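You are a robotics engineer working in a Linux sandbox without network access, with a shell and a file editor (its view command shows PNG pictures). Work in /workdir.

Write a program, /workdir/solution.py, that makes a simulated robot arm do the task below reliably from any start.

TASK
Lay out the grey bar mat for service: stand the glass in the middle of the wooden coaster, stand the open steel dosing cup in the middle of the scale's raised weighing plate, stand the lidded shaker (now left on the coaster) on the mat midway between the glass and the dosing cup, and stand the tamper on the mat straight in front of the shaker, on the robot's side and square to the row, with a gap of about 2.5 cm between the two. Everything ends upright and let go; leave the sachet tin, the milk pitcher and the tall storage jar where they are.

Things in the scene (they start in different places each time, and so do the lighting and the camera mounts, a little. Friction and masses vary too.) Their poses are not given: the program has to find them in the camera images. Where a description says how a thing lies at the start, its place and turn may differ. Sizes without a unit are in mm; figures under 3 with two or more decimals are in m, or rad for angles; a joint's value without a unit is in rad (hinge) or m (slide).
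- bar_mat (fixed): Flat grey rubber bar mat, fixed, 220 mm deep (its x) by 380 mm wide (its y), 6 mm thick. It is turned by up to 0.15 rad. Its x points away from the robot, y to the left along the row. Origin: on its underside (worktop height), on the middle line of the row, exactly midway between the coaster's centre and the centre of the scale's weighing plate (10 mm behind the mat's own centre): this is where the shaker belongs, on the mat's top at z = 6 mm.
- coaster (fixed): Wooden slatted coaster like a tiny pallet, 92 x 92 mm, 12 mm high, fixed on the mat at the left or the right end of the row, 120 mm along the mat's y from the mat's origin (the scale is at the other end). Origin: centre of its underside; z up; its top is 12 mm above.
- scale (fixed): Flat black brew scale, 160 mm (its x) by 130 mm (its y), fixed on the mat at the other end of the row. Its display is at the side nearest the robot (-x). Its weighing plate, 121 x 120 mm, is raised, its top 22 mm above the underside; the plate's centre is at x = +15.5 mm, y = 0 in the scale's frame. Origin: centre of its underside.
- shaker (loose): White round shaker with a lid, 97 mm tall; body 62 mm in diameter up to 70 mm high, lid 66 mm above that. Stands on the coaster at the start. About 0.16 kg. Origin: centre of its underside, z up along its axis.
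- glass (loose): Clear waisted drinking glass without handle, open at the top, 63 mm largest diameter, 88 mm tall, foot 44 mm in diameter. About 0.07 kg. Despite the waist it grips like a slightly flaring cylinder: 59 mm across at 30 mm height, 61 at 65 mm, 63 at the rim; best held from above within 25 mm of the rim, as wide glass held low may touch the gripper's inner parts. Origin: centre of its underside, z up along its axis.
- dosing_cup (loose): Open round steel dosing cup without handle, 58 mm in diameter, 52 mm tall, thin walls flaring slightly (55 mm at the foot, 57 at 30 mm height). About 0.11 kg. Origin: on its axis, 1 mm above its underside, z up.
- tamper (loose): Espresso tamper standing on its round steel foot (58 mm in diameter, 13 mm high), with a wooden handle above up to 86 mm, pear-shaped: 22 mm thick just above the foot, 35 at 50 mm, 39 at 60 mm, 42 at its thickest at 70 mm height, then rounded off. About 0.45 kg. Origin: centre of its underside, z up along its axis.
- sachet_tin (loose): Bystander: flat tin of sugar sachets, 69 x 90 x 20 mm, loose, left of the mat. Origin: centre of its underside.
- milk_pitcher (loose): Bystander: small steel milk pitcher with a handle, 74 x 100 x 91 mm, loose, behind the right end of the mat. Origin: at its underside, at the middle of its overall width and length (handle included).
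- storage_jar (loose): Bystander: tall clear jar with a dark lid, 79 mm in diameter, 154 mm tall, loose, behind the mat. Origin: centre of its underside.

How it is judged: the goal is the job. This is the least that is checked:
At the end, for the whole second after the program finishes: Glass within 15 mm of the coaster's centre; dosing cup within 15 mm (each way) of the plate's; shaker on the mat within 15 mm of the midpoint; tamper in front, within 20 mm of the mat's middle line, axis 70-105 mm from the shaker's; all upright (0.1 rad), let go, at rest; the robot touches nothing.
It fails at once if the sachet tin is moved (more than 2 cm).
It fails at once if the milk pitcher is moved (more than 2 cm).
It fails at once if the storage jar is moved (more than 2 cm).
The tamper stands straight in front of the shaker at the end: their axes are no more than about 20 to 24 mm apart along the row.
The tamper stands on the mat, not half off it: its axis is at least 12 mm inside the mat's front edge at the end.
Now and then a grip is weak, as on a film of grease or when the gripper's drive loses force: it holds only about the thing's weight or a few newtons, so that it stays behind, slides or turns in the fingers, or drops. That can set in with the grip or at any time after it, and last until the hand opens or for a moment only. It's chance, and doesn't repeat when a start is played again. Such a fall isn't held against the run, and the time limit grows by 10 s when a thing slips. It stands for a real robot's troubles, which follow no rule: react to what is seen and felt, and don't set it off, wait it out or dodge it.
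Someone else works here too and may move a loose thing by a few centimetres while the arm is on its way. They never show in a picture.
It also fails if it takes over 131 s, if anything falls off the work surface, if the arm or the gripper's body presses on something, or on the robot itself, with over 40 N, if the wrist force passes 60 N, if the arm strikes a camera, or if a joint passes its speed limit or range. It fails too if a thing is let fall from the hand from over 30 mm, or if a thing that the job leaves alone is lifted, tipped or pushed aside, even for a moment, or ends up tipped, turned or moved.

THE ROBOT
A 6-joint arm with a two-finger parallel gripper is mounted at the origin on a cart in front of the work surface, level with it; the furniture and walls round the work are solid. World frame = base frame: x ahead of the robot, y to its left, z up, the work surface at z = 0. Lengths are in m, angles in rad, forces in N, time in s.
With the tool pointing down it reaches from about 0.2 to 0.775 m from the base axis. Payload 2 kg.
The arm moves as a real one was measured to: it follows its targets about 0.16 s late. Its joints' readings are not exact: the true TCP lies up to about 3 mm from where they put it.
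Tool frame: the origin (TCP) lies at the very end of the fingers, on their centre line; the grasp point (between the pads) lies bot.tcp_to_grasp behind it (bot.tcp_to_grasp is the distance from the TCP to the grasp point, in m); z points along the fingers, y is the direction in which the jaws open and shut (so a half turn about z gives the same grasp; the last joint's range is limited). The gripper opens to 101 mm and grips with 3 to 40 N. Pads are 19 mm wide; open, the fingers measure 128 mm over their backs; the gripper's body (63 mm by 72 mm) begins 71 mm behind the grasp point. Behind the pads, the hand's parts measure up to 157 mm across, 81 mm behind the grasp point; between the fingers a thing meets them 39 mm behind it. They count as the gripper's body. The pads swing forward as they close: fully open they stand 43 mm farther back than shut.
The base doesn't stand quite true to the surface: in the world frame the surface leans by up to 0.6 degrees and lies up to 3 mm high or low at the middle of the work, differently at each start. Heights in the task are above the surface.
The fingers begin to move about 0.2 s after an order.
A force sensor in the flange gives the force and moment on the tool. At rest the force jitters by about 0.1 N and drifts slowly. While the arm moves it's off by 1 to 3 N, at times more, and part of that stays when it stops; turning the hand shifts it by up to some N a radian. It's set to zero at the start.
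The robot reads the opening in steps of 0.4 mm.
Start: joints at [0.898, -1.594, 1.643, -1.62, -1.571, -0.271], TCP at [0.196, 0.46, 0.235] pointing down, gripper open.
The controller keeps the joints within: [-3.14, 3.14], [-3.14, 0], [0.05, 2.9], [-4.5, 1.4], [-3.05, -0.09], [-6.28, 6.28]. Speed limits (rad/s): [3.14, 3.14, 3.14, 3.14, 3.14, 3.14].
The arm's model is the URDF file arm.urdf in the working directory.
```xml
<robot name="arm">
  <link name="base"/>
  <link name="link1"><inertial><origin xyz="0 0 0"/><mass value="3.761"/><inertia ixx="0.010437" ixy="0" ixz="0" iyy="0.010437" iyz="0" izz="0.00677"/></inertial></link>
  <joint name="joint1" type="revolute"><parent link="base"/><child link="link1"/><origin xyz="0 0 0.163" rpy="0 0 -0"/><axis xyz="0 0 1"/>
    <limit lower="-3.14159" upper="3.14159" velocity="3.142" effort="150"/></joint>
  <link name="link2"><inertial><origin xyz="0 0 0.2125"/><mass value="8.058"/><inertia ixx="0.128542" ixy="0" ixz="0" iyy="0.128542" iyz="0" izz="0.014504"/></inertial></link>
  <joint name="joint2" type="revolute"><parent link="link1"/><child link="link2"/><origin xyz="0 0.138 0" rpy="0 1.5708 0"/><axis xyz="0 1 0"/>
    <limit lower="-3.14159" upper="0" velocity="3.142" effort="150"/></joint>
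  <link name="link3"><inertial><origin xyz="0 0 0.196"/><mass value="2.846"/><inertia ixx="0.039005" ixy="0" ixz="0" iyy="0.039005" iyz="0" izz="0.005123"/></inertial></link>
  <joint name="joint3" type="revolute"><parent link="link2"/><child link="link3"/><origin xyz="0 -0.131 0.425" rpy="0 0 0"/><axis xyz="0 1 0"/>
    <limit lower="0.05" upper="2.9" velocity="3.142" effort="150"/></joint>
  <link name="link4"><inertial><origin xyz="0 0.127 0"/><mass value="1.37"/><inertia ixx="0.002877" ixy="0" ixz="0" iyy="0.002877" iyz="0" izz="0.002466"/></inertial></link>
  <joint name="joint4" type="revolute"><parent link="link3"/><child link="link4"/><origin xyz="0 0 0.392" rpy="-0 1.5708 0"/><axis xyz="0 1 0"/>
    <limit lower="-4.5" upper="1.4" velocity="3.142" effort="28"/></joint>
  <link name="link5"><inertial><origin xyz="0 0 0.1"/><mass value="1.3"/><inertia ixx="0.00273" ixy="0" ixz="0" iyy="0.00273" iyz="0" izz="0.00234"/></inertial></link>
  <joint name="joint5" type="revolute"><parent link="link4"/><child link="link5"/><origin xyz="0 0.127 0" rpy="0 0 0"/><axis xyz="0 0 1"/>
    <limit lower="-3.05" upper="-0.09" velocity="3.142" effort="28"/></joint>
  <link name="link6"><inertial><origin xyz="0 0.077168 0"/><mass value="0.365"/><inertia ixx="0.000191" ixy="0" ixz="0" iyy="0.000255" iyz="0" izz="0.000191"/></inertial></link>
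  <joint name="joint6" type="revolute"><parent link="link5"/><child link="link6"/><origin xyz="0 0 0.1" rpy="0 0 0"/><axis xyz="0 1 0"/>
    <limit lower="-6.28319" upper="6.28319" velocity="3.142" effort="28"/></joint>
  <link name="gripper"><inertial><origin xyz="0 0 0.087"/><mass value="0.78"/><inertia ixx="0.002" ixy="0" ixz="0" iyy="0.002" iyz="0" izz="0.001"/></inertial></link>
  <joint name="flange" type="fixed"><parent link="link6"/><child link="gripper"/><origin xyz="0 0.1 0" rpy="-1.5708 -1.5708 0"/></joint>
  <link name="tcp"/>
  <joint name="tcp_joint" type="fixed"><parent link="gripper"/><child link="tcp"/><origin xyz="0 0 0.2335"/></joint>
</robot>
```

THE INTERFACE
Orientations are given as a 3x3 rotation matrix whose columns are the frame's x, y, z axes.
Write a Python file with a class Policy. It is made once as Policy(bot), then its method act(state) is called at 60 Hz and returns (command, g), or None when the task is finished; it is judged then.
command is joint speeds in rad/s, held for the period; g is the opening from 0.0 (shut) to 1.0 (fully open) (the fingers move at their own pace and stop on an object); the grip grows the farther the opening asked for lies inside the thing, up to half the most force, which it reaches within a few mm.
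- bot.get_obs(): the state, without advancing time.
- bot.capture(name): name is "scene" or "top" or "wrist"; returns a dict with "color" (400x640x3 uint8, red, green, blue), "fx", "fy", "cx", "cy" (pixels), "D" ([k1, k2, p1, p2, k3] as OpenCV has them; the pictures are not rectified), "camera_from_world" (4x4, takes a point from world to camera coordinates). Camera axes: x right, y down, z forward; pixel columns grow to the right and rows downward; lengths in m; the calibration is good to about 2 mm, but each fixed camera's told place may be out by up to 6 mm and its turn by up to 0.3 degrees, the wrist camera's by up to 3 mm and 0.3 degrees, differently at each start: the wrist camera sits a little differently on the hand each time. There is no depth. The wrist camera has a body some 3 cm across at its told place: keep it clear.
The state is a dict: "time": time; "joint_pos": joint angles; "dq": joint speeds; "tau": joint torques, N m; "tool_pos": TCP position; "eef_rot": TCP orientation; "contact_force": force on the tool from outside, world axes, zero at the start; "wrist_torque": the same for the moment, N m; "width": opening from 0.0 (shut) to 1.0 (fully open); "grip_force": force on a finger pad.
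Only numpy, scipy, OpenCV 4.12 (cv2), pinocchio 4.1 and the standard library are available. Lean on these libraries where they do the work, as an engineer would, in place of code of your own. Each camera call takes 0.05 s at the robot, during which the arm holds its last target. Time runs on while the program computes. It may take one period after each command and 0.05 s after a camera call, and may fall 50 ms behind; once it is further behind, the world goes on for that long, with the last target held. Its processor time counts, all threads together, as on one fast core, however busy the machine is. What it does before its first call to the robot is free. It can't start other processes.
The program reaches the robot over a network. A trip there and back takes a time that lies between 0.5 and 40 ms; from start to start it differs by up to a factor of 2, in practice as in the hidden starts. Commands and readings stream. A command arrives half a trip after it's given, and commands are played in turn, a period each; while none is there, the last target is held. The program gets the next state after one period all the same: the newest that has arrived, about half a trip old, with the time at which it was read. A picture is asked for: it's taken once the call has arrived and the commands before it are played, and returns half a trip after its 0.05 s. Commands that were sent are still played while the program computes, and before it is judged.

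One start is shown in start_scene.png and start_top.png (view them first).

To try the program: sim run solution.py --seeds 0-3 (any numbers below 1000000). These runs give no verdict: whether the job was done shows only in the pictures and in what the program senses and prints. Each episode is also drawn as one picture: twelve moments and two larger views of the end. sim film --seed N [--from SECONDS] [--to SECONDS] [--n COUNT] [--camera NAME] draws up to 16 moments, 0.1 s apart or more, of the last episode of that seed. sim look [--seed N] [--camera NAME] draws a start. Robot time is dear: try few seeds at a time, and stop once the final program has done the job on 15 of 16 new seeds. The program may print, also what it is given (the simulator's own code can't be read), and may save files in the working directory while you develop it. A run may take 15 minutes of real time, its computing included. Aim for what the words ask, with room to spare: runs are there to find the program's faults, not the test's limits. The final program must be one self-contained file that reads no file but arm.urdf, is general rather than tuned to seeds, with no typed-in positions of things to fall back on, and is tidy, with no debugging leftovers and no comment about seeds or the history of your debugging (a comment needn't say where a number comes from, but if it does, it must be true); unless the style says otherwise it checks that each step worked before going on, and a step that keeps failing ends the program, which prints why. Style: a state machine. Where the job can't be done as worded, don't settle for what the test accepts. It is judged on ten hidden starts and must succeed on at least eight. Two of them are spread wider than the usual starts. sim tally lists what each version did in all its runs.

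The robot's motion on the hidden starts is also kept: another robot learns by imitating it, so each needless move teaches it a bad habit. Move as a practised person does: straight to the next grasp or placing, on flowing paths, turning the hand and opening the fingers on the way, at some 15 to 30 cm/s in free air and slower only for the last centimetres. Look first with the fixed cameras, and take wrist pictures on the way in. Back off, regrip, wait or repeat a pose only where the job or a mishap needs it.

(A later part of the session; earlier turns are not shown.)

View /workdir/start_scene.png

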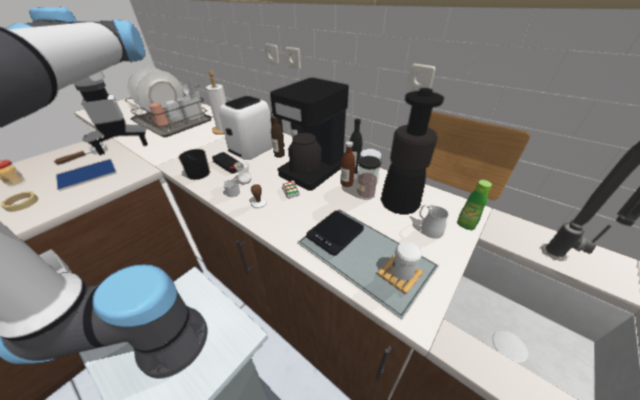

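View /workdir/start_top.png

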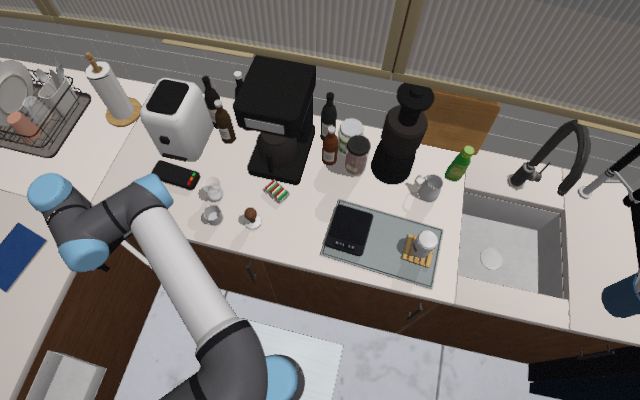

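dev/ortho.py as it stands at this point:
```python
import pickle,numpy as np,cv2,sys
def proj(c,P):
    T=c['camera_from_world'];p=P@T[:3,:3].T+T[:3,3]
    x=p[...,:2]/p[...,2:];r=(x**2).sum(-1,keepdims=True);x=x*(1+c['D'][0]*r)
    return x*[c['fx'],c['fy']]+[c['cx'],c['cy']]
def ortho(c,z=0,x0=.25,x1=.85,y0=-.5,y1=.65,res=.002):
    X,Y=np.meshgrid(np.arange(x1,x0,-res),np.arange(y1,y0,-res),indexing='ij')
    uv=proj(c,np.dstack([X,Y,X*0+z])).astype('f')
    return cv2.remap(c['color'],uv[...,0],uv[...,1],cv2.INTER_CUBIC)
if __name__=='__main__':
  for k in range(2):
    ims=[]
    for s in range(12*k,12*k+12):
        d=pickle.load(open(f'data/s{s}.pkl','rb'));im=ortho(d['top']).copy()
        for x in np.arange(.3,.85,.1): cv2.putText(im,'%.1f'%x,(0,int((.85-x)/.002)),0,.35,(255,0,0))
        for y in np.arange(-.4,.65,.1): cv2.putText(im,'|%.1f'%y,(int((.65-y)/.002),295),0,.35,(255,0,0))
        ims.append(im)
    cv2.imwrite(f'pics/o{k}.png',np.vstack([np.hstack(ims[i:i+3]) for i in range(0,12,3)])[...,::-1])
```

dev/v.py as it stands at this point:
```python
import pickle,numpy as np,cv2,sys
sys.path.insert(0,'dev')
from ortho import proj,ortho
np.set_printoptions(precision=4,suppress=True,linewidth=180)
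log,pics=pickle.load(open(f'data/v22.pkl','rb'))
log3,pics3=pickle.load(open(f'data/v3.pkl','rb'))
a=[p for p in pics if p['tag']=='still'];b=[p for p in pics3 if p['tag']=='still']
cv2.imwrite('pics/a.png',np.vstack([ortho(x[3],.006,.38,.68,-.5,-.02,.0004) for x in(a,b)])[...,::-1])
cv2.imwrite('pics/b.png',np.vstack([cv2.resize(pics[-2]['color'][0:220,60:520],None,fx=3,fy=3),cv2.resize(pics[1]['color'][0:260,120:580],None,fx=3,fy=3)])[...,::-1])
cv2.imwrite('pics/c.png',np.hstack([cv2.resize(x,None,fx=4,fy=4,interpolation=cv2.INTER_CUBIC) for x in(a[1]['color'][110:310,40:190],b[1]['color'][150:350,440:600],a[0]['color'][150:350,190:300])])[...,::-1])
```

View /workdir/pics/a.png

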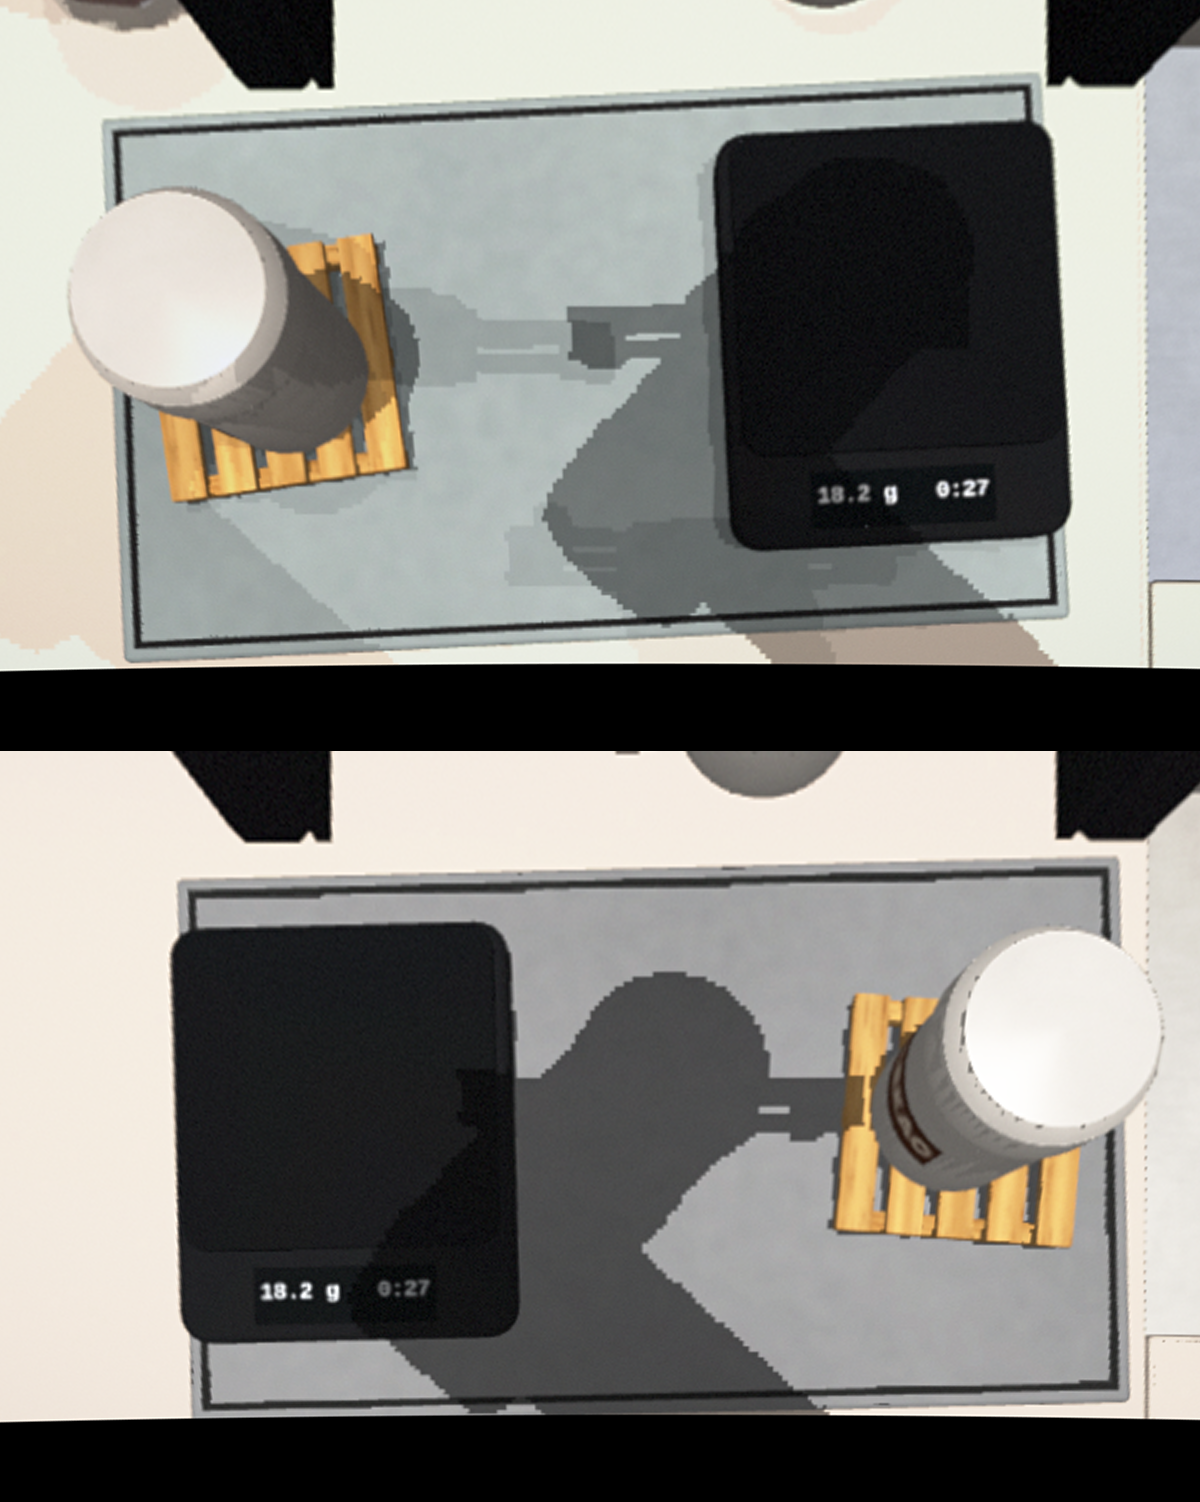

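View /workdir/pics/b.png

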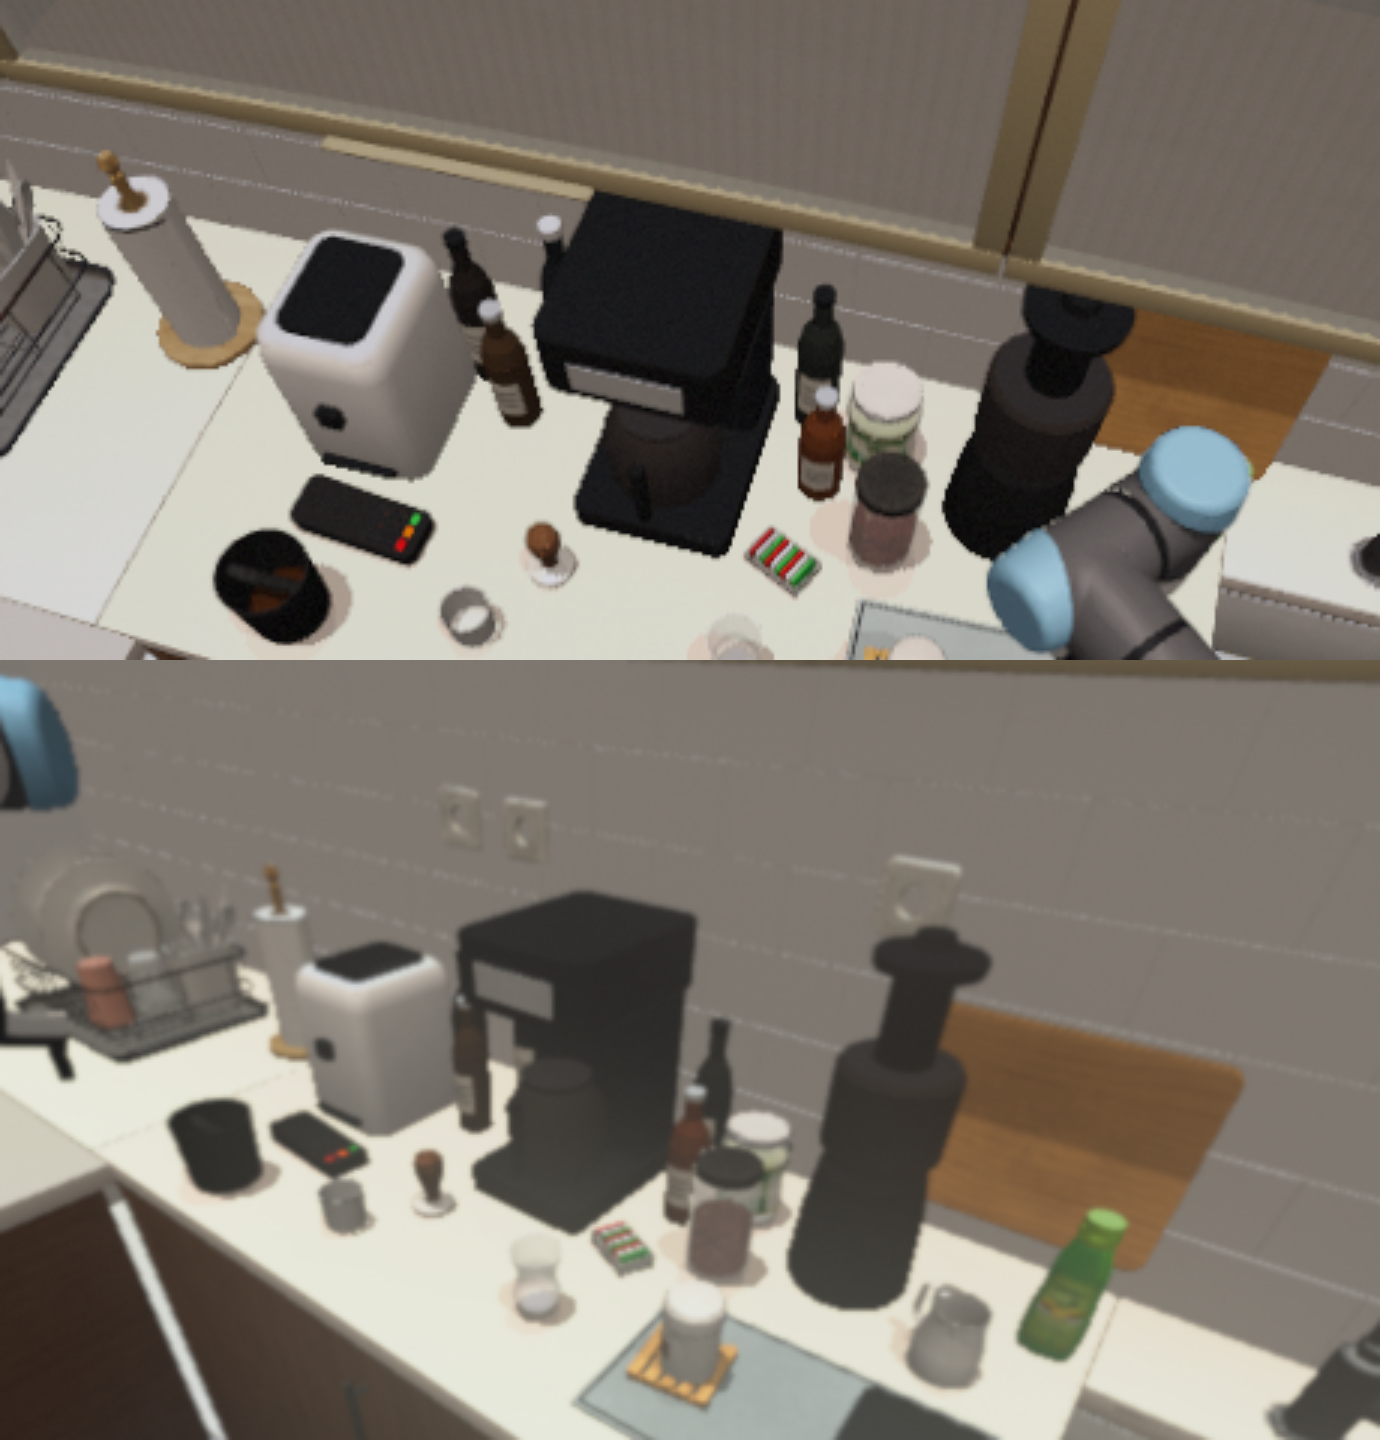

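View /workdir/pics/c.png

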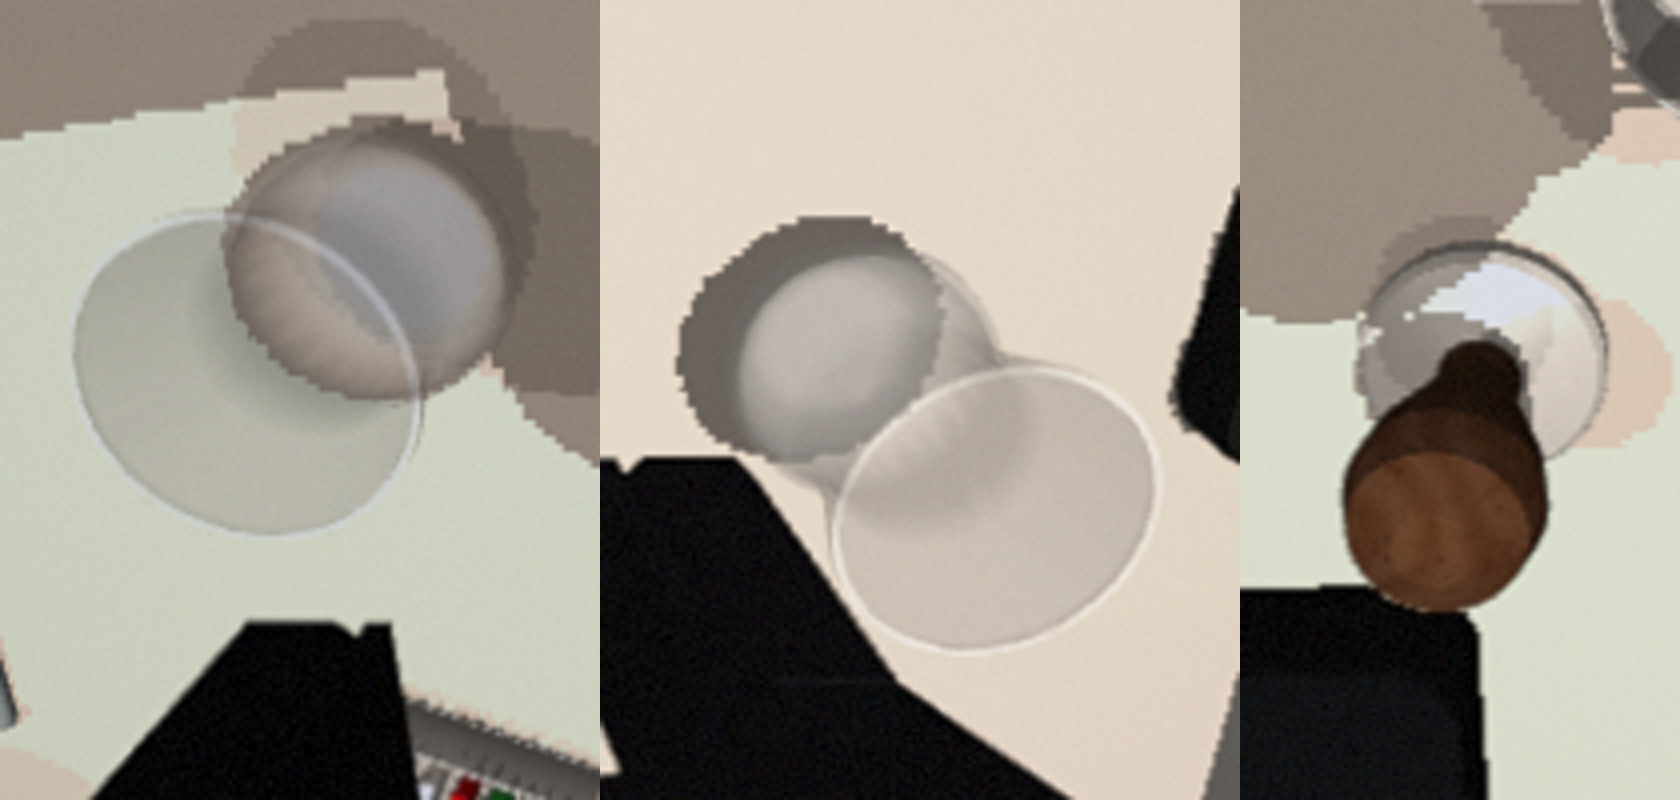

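```bash
cd /workdir; cat > dev/v.py <<'E'
import pickle,numpy as np,cv2,sys
np.set_printoptions(precision=3,suppress=True,linewidth=180)
log,pics=pickle.load(open(f'data/v22.pkl','rb'))
top,sc=pics[-2],pics[1]
def ray(c,u,v):
    K=np.array([[c['fx'],0,c['cx']],[0,c['fy'],c['cy']],[0,0,1]]);x=cv2.undistortPoints(np.array([[[u,v]]],float),K,c['D'])[0,0]
    T=np.linalg.inv(c['camera_from_world']);return T[:3,3],T[:3,:3]@np.r_[x,1]
def tri(a,b,dims=[0,1,2]):
    o,d=ray(top,a[0]/3+60,a[1]/3);p,e=ray(sc,b[0]/3+120,(b[1]-660)/3)
    t=np.linalg.lstsq(np.c_[d,-e][dims],(p-o)[dims],rcond=None)[0];return o+t[0]*d,p+t[1]*e
print('cab',tri((1000,278),(1200,680),[0,2]))
print('cm top',tri((535,320),(460,932)),tri((712,372),(580,962)))
print('cm base',tri((722,552),(573,1230)),tri((577,500),(475,1165)))
print('knock',tri((265,575),(210,1115)))
print('remote',tri((408,535),(345,1152)))
print('grinder',tri((1078,315),(932,960)))
E
python3 dev/v.py
```

```text
cab (array([ 0.618, -0.119,  0.614]), array([ 0.618, -0.349,  0.614]))
cm top (array([0.683, 0.308, 0.345]), array([0.673, 0.315, 0.342])) (array([0.664, 0.119, 0.352]), array([0.662, 0.121, 0.351]))
cm base (array([0.651, 0.114, 0.002]), array([0.646, 0.119, 0.001])) (array([0.661, 0.302, 0.025]), array([0.654, 0.307, 0.023]))
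knock (array([0.437, 0.589, 0.099]), array([0.435, 0.59 , 0.099]))
remote (array([0.563, 0.489, 0.017]), array([0.565, 0.488, 0.017]))
grinder (array([ 0.798, -0.206,  0.389]), array([ 0.796, -0.203,  0.387]))
```

```bash
cd /workdir; cat > dev/vis.py <<'E'
"""Lay out the bar mat for service: glass, dosing cup, shaker and tamper."""
from dataclasses import dataclass

import cv2
import numpy as np
import pinocchio as pin
from scipy import ndimage, optimize, spatial

cv2.setNumThreads(1)

UP = np.array([0.0, 0.0, 1.0])

# ---------------------------------------------------------------- the things

MAT_TOP, COASTER_TOP, PLATE_TOP = 0.006, 0.018, 0.028   # above the worktop
MAT_BOX = (-0.120, 0.100, -0.190, 0.190)                # x and y limits in the mat's frame
MAT_LINE_INSET = 0.005                                  # the dark line round the mat
ROW_HALF = 0.120                                        # origin to coaster and to plate
SCALE_BOX = (-0.0955, 0.0645, -0.065, 0.065)            # about the plate's centre
SCALE_BODY_TOP = 0.022
COASTER_HALF = 0.046
TAMPER_AHEAD = 0.031 + 0.025 + 0.029                    # shaker's radius, gap, tamper's radius


class Shape:
    """A solid of revolution, given by (radius, height) pairs in mm from the bottom up."""

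    FACETS = 48

    def __init__(self, name, profile, rims, grip_height, grip_width, clear=False):
        self.name, self.clear = name, clear
        self.profile = np.array(profile, float) / 1000
        self.radius, self.height = self.profile.max(axis=0)
        self.grip_height, self.grip_width = grip_height, grip_width
        corners = np.vstack([[0, 0], self.profile, [0, self.height]])
        rings = np.vstack([np.linspace(a, b, int(abs(b - a)[1] / 0.005) + 1, endpoint=False)
                           for a, b in zip(corners, corners[1:])] + [corners[-1]])
        turn = np.linspace(0, 2 * np.pi, self.FACETS, endpoint=False)
        r, z = rings.T[:, :, None]
        mesh = np.dstack([r * np.cos(turn), r * np.sin(turn), z + 0 * turn])
        beside = np.roll(mesh, -1, axis=1)
        self.centres = (mesh[:-1] + beside[1:]) / 2
        self.normals = np.cross(beside[:-1] - mesh[1:], beside[1:] - mesh[:-1])
        self.ring_edges = np.stack([mesh[1:-1], beside[1:-1]], axis=2)
        self.side_edges = np.stack([beside[:-1], beside[1:]], axis=2)
        self.is_rim = np.array([np.isclose(ring, self.profile[rims]).all(axis=1).any()
                                for ring in rings[1:-1]])[:, None]

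    def outline(self, eye):
        """The edges (n x 2 x 3) that show from `eye`, all in the shape's own frame."""
        front = ((eye - self.centres) * self.normals).sum(axis=2) > 0
        on_ring = (front[1:] != front[:-1]) | (self.is_rim & (front[1:] | front[:-1] | self.clear))
        edges = np.vstack([self.ring_edges[on_ring],
                           self.side_edges[front != np.roll(front, -1, axis=1)]])
        if self.clear:
            return edges
        middle = edges.mean(axis=1)
        ray = unit(eye - middle)
        probe = middle[:, None] + ray[:, None] * np.linspace(0.004, 0.1, 17)[:, None]
        wall = np.interp(probe[..., 2], self.profile[:, 1], self.profile[:, 0], 0, 0)
        return edges[(np.hypot(probe[..., 0], probe[..., 1]) > wall - 0.001).all(axis=1)]


# The grip height is that of the fingertips above the thing's underside.
CUP = Shape("dosing cup", [(27.5, 0), (28.7, 52)], [1], 0.025, 0.058)
SHAKER = Shape("shaker", [(31, 0), (31, 70), (33, 70.5), (33, 92), (30, 97)], [4], 0.066, 0.066)
GLASS = Shape("glass", [(22, 0), (27, 8), (29.5, 18), (29, 28), (24.5, 45), (26, 56), (29.5, 70),
                        (31, 88)], [7], 0.061, 0.063, clear=True)
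TAMPER = Shape("tamper", [(29, 0), (29, 7), (11, 14), (12, 26), (17.5, 50), (19.5, 60), (21, 70),
                          (19.5, 79), (12, 86)], [1], 0.053, 0.042)


def unit(v):
    return v / np.linalg.norm(v, axis=-1, keepdims=True)


def about_z(angle):
    return pin.rpy.rpyToMatrix(0.0, 0.0, float(angle))


def grid(*axes):
    """All combinations of the given coordinates, one to a row."""
    return np.stack(np.meshgrid(*axes, indexing="ij"), axis=-1).reshape(-1, len(axes))


def span(reach, step):
    n = int(round(reach / step))
    return np.arange(-n, n + 1) * step


# ---------------------------------------------------------------- pictures

class View:
    """One calibrated picture, with a map of its edges' directions."""

    def __init__(self, shot, hidden=()):
        self.color = shot["color"]
        self.rot, self.shift = shot["camera_from_world"][:3, :3], shot["camera_from_world"][:3, 3]
        self.eye = -self.rot.T @ self.shift
        self.lens = [float(shot[key]) for key in ("fx", "fy", "cx", "cy")]
        self.k1, self.k2, self.p1, self.p2, self.k3 = map(float, shot["D"])
        self.clear = np.ones(self.color.shape[:2], np.float32)
        for part in hidden:
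            cv2.fillConvexPoly(self.clear, cv2.convexHull(self.project(part).astype(np.int32)), 0)
        self.grey = np.log(cv2.cvtColor(self.color, cv2.COLOR_RGB2GRAY).astype(np.float32) + 20)
        self.sharp = self._edge_field()
        self.soft = cv2.GaussianBlur(self.sharp, (0, 0), 1.5)

    def _edge_field(self):
        """Edge direction as a doubled angle, so that faint and strong edges count much alike."""
        smooth = cv2.GaussianBlur(self.grey, (0, 0), 0.7)
        gx, gy = (cv2.Scharr(smooth, cv2.CV_32F, *d, scale=1 / 32) for d in ((1, 0), (0, 1)))
        level = cv2.GaussianBlur(gx * gx + gy * gy, (0, 0), 1.5) + 0.005 ** 2
        gain = self.clear / level
        field = cv2.merge([(gx * gx - gy * gy) * gain, 2 * gx * gy * gain, self.clear])
        return cv2.GaussianBlur(field, (0, 0), 0.7)

    def _pixels(self, x, y, z):
        z = np.maximum(z, 0.01)
        x, y = x / z, y / z
        r2 = np.minimum(x * x + y * y, 3)
        bend = 1 + r2 * (self.k1 + r2 * (self.k2 + r2 * self.k3))
        u, v = x * bend, y * bend
        if self.p1 or self.p2:
            u += 2 * self.p1 * x * y + self.p2 * (r2 + 2 * x * x)
            v += 2 * self.p2 * x * y + self.p1 * (r2 + 2 * y * y)
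        fx, fy, cx, cy = self.lens
        return u * fx + cx, v * fy + cy

    def project(self, points):
        local = (points @ self.rot.T + self.shift).astype(np.float32)
        return np.stack(self._pixels(*np.moveaxis(local, -1, 0)), axis=-1)

    def sample(self, image, points):
        """The image's values where a 2-D array of world points shows; zero outside it."""
        return cv2.remap(image, self.project(points), None, cv2.INTER_LINEAR)

    def match(self, edges, places, field, count):
        """How well the picture shows `edges` when they are shifted to each of `places`."""
        ends = self.project(edges + places.mean(axis=0))
        along = ends[:, 1] - ends[:, 0]
        length = np.cumsum(np.hypot(*along.T))
        pick = np.searchsorted(length, (np.arange(count) + 0.5) / count * length[-1])
        angle = 2 * np.arctan2(along[pick, 1], along[pick, 0])
        points = (edges[pick].mean(axis=1) @ self.rot.T).astype(np.float32)
        origins = (places @ self.rot.T + self.shift).astype(np.float32)
        u, v = self._pixels(*(origins[:, None, k] + points[:, k] for k in range(3)))
        seen = cv2.remap(field, u, v, cv2.INTER_LINEAR)
        agree = -(seen[..., 0] * np.cos(angle) + seen[..., 1] * np.sin(angle)).sum(axis=1)
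        return agree / np.maximum(seen[..., 2].sum(axis=1), 0.7 * count)

    def match_shape(self, shape, places, field, count, rot=np.eye(3)):
        edges = shape.outline(rot.T @ (self.eye - places.mean(axis=0))) @ rot.T
        return self.match(edges, places, field, count)

    def score_map(self, shape, xs, ys, z, field, count, tile=20):
        """Match an upright shape over a grid; its outline is worked out afresh for each tile."""
        scores = np.empty((len(xs), len(ys)), np.float32)
        for i in range(0, len(xs), tile):
            for j in range(0, len(ys), tile):
                block = scores[i:i + tile, j:j + tile]
                places = grid(xs[i:i + tile], ys[j:j + tile], [z])
                block[:] = self.match_shape(shape, places, field, count).reshape(block.shape)
        return scores
E
cat > dev/t1.py <<'E'
import pickle,sys,time
sys.path.insert(0,'dev')
from vis import *
np.set_printoptions(precision=3,suppress=True,linewidth=180)
xs=np.arange(.35,.68,.004);ys=np.arange(0.03,.53,.004)
def draw(v,im,sh,p,col,k=1):
    e=sh.outline(v.eye-p)+p
    for a,b in v.project(e): cv2.line(im,tuple(((a+.5)*k*16-8).astype(int)),tuple(((b+.5)*k*16-8).astype(int)),col,1,cv2.LINE_AA,4)
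if __name__=='__main__':
  ims=[]
  for s in range(24):
    d=pickle.load(open(f'data/s{s}.pkl','rb'));t=time.time()
    V=[View(d[n]) for n in('top','scene')];t1=time.time()
    I=[cv2.resize(v.color,None,fx=2.5,fy=2.5) for v in V];o=''
    for sh,col in((TAMPER,(255,0,0)),(CUP,(0,200,0)),(GLASS,(0,0,255))):
        m=[v.score_map(sh,xs,ys,0,v.sharp,48) for v in V]
        S=sum(ndimage.maximum_filter(a,3) for a in m)/2
        i,j=np.unravel_index(S.argmax(),S.shape);p=np.array([xs[i],ys[j],0]);b=S.max();S2=S.copy();S2[np.hypot(xs[:,None]-p[0],ys-p[1])<.03]=0
        o+=' | %s %s %.2f(%.2f %.2f) %.2f'%(sh.name[:3],p[:2],b,*[ndimage.maximum_filter(a,3)[i,j] for a in m],S2.max())
        for v,im in zip(V,I):draw(v,im,sh,p,col,2.5)
    print(s,'%.3f %.3f'%(t1-t,time.time()-t1),o)
    r=[]
    for v,im in zip(V,I):
        u,w=(v.project(np.array([.5,.28,.03]))*2.5).astype(int);r.append(im[w-110:w+110,u-140:u+140])
    ims.append(np.hstack(r))
  cv2.imwrite('pics/a.png',np.vstack([np.hstack(ims[i:i+3]) for i in range(0,24,3)])[...,::-1])
E
python3 dev/t1.py
```

View /workdir/pics/a.png

```text
0 0.032 0.173  | tam [0.57  0.294] 0.92(0.88 0.96) 0.70 | dos [0.41  0.226] 1.02(1.08 0.95) 0.57 | gla [0.402 0.218] 0.61(0.63 0.58) 0.50
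1 0.025 0.166  | tam [0.538 0.282] 0.86(0.87 0.86) 0.62 | dos [0.466 0.082] 0.95(1.03 0.86) 0.61 | gla [0.402 0.19 ] 0.63(0.63 0.64) 0.48
2 0.016 0.152  | tam [0.402 0.154] 0.83(0.83 0.83) 0.57 | dos [0.486 0.182] 1.06(1.20 0.92) 0.70 | gla [0.578 0.354] 0.70(0.68 0.71) 0.58
3 0.015 0.150  | tam [0.41 0.31] 0.65(0.72 0.58) 0.63 | dos [0.554 0.318] 0.91(0.99 0.84) 0.51 | gla [0.538 0.31 ] 0.54(0.61 0.47) 0.41
4 0.014 0.220  | tam [0.426 0.234] 0.92(0.98 0.87) 0.54 | dos [0.602 0.37 ] 1.07(1.19 0.95) 0.59 | gla [0.598 0.362] 0.64(0.60 0.69) 0.58
5 0.022 0.243  | tam [0.394 0.422] 0.93(1.04 0.83) 0.80 | dos [0.542 0.358] 1.12(1.17 1.07) 0.84 | gla [0.494 0.162] 0.60(0.65 0.56) 0.60
6 0.021 0.238  | tam [0.466 0.378] 0.92(1.09 0.75) 0.69 | dos [0.582 0.418] 0.99(1.19 0.78) 0.70 | gla [0.518 0.186] 0.80(0.82 0.79) 0.61
7 0.021 0.228  | tam [0.466 0.262] 0.92(1.02 0.82) 0.64 | dos [0.502 0.154] 1.13(1.24 1.01) 0.51 | gla [0.494 0.15 ] 0.65(0.70 0.60) 0.57
8 0.025 0.236  | tam [0.59  0.394] 0.87(0.95 0.79) 0.60 | dos [0.462 0.182] 1.07(1.13 1.01) 0.65 | gla [0.462 0.31 ] 0.71(0.79 0.63) 0.64
9 0.023 0.246  | tam [0.534 0.394] 0.82(0.99 0.65) 0.61 | dos [0.478 0.218] 1.07(1.18 0.96) 0.69 | gla [0.41 0.29] 0.72(0.70 0.75) 0.62
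10 0.017 0.175  | tam [0.386 0.246] 0.70(0.81 0.60) 0.61 | dos [0.386 0.154] 0.95(1.22 0.68) 0.70 | gla [0.53  0.282] 0.74(0.69 0.79) 0.53
11 0.016 0.181  | tam [0.55  0.326] 0.83(0.85 0.81) 0.67 | dos [0.446 0.41 ] 1.14(1.29 0.98) 0.71 | gla [0.446 0.074] 0.75(0.68 0.81) 0.55
12 0.017 0.180  | tam [0.426 0.334] 0.89(1.01 0.77) 0.63 | dos [0.422 0.234] 1.12(1.16 1.07) 0.77 | gla [0.522 0.33 ] 0.73(0.72 0.74) 0.65
13 0.019 0.165  | tam [0.422 0.186] 0.94(0.95 0.92) 0.61 | dos [0.614 0.378] 1.20(1.31 1.09) 0.71 | gla [0.602 0.37 ] 0.72(0.74 0.70) 0.68
14 0.016 0.171  | tam [0.418 0.114] 0.90(0.87 0.92) 0.55 | dos [0.414 0.35 ] 0.86(1.01 0.71) 0.73 | gla [0.462 0.274] 0.63(0.56 0.71) 0.44
15 0.016 0.154  | tam [0.434 0.306] 0.93(0.96 0.89) 0.62 | dos [0.478 0.17 ] 1.12(1.16 1.08) 0.65 | gla [0.542 0.29 ] 0.78(0.68 0.88) 0.55
16 0.014 0.201  | tam [0.394 0.426] 0.94(1.11 0.76) 0.71 | dos [0.442 0.234] 1.05(1.18 0.92) 0.67 | gla [0.506 0.378] 0.63(0.72 0.54) 0.55
17 0.019 0.172  | tam [0.426 0.378] 0.99(1.02 0.96) 0.58 | dos [0.602 0.354] 1.11(1.18 1.03) 0.68 | gla [0.45  0.242] 0.69(0.61 0.78) 0.66
18 0.014 0.168  | tam [0.454 0.326] 0.95(0.93 0.97) 0.68 | dos [0.466 0.178] 1.08(1.14 1.02) 0.67 | gla [0.558 0.314] 0.75(0.67 0.82) 0.57
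19 0.016 0.196  | tam [0.406 0.202] 0.91(0.96 0.87) 0.59 | dos [0.446 0.434] 1.11(1.24 0.98) 0.64 | gla [0.43  0.418] 0.64(0.64 0.64) 0.60
20 0.018 0.237  | tam [0.566 0.278] 0.77(0.84 0.70) 0.53 | dos [0.486 0.086] 0.80(0.94 0.66) 0.56 | gla [0.438 0.35 ] 0.61(0.62 0.60) 0.44
21 0.021 0.170  | tam [0.47  0.098] 0.87(0.94 0.81) 0.61 | dos [0.474 0.214] 1.02(1.03 1.00) 0.62 | gla [0.574 0.362] 0.63(0.64 0.62) 0.54
22 0.016 0.176  | tam [0.406 0.41 ] 0.73(0.81 0.64) 0.69 | dos [0.426 0.162] 0.92(0.97 0.87) 0.48 | gla [0.502 0.302] 0.53(0.61 0.45) 0.49
23 0.013 0.192  | tam [0.57  0.302] 0.96(0.96 0.96) 0.57 | dos [0.474 0.37 ] 1.07(1.27 0.88) 0.66 | gla [0.502 0.054] 0.65(0.62 0.69) 0.56
```

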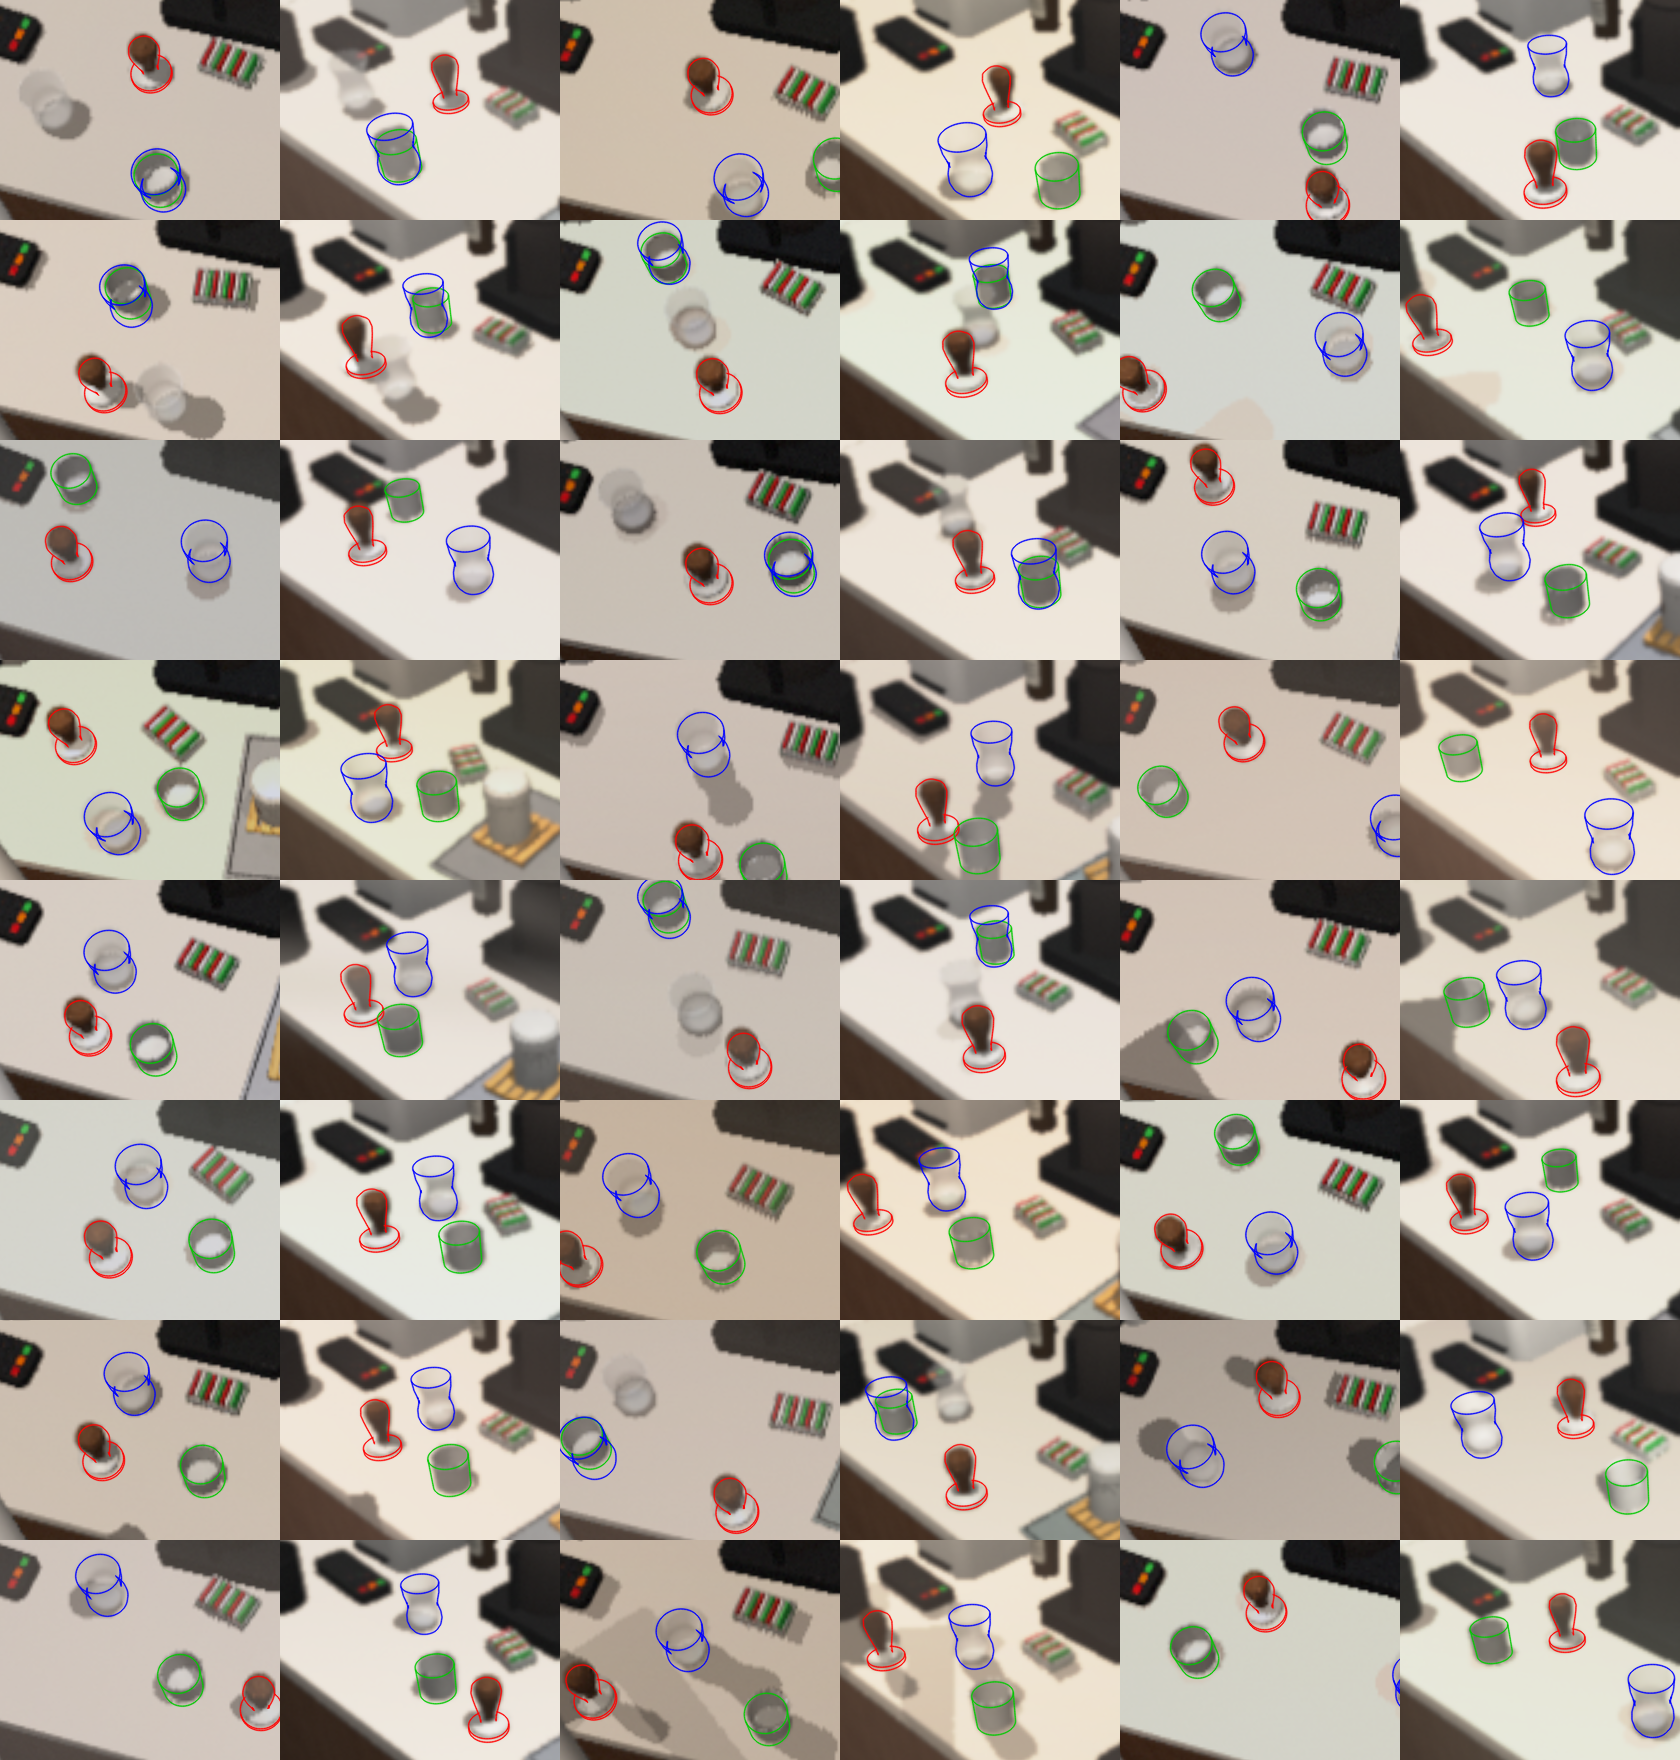

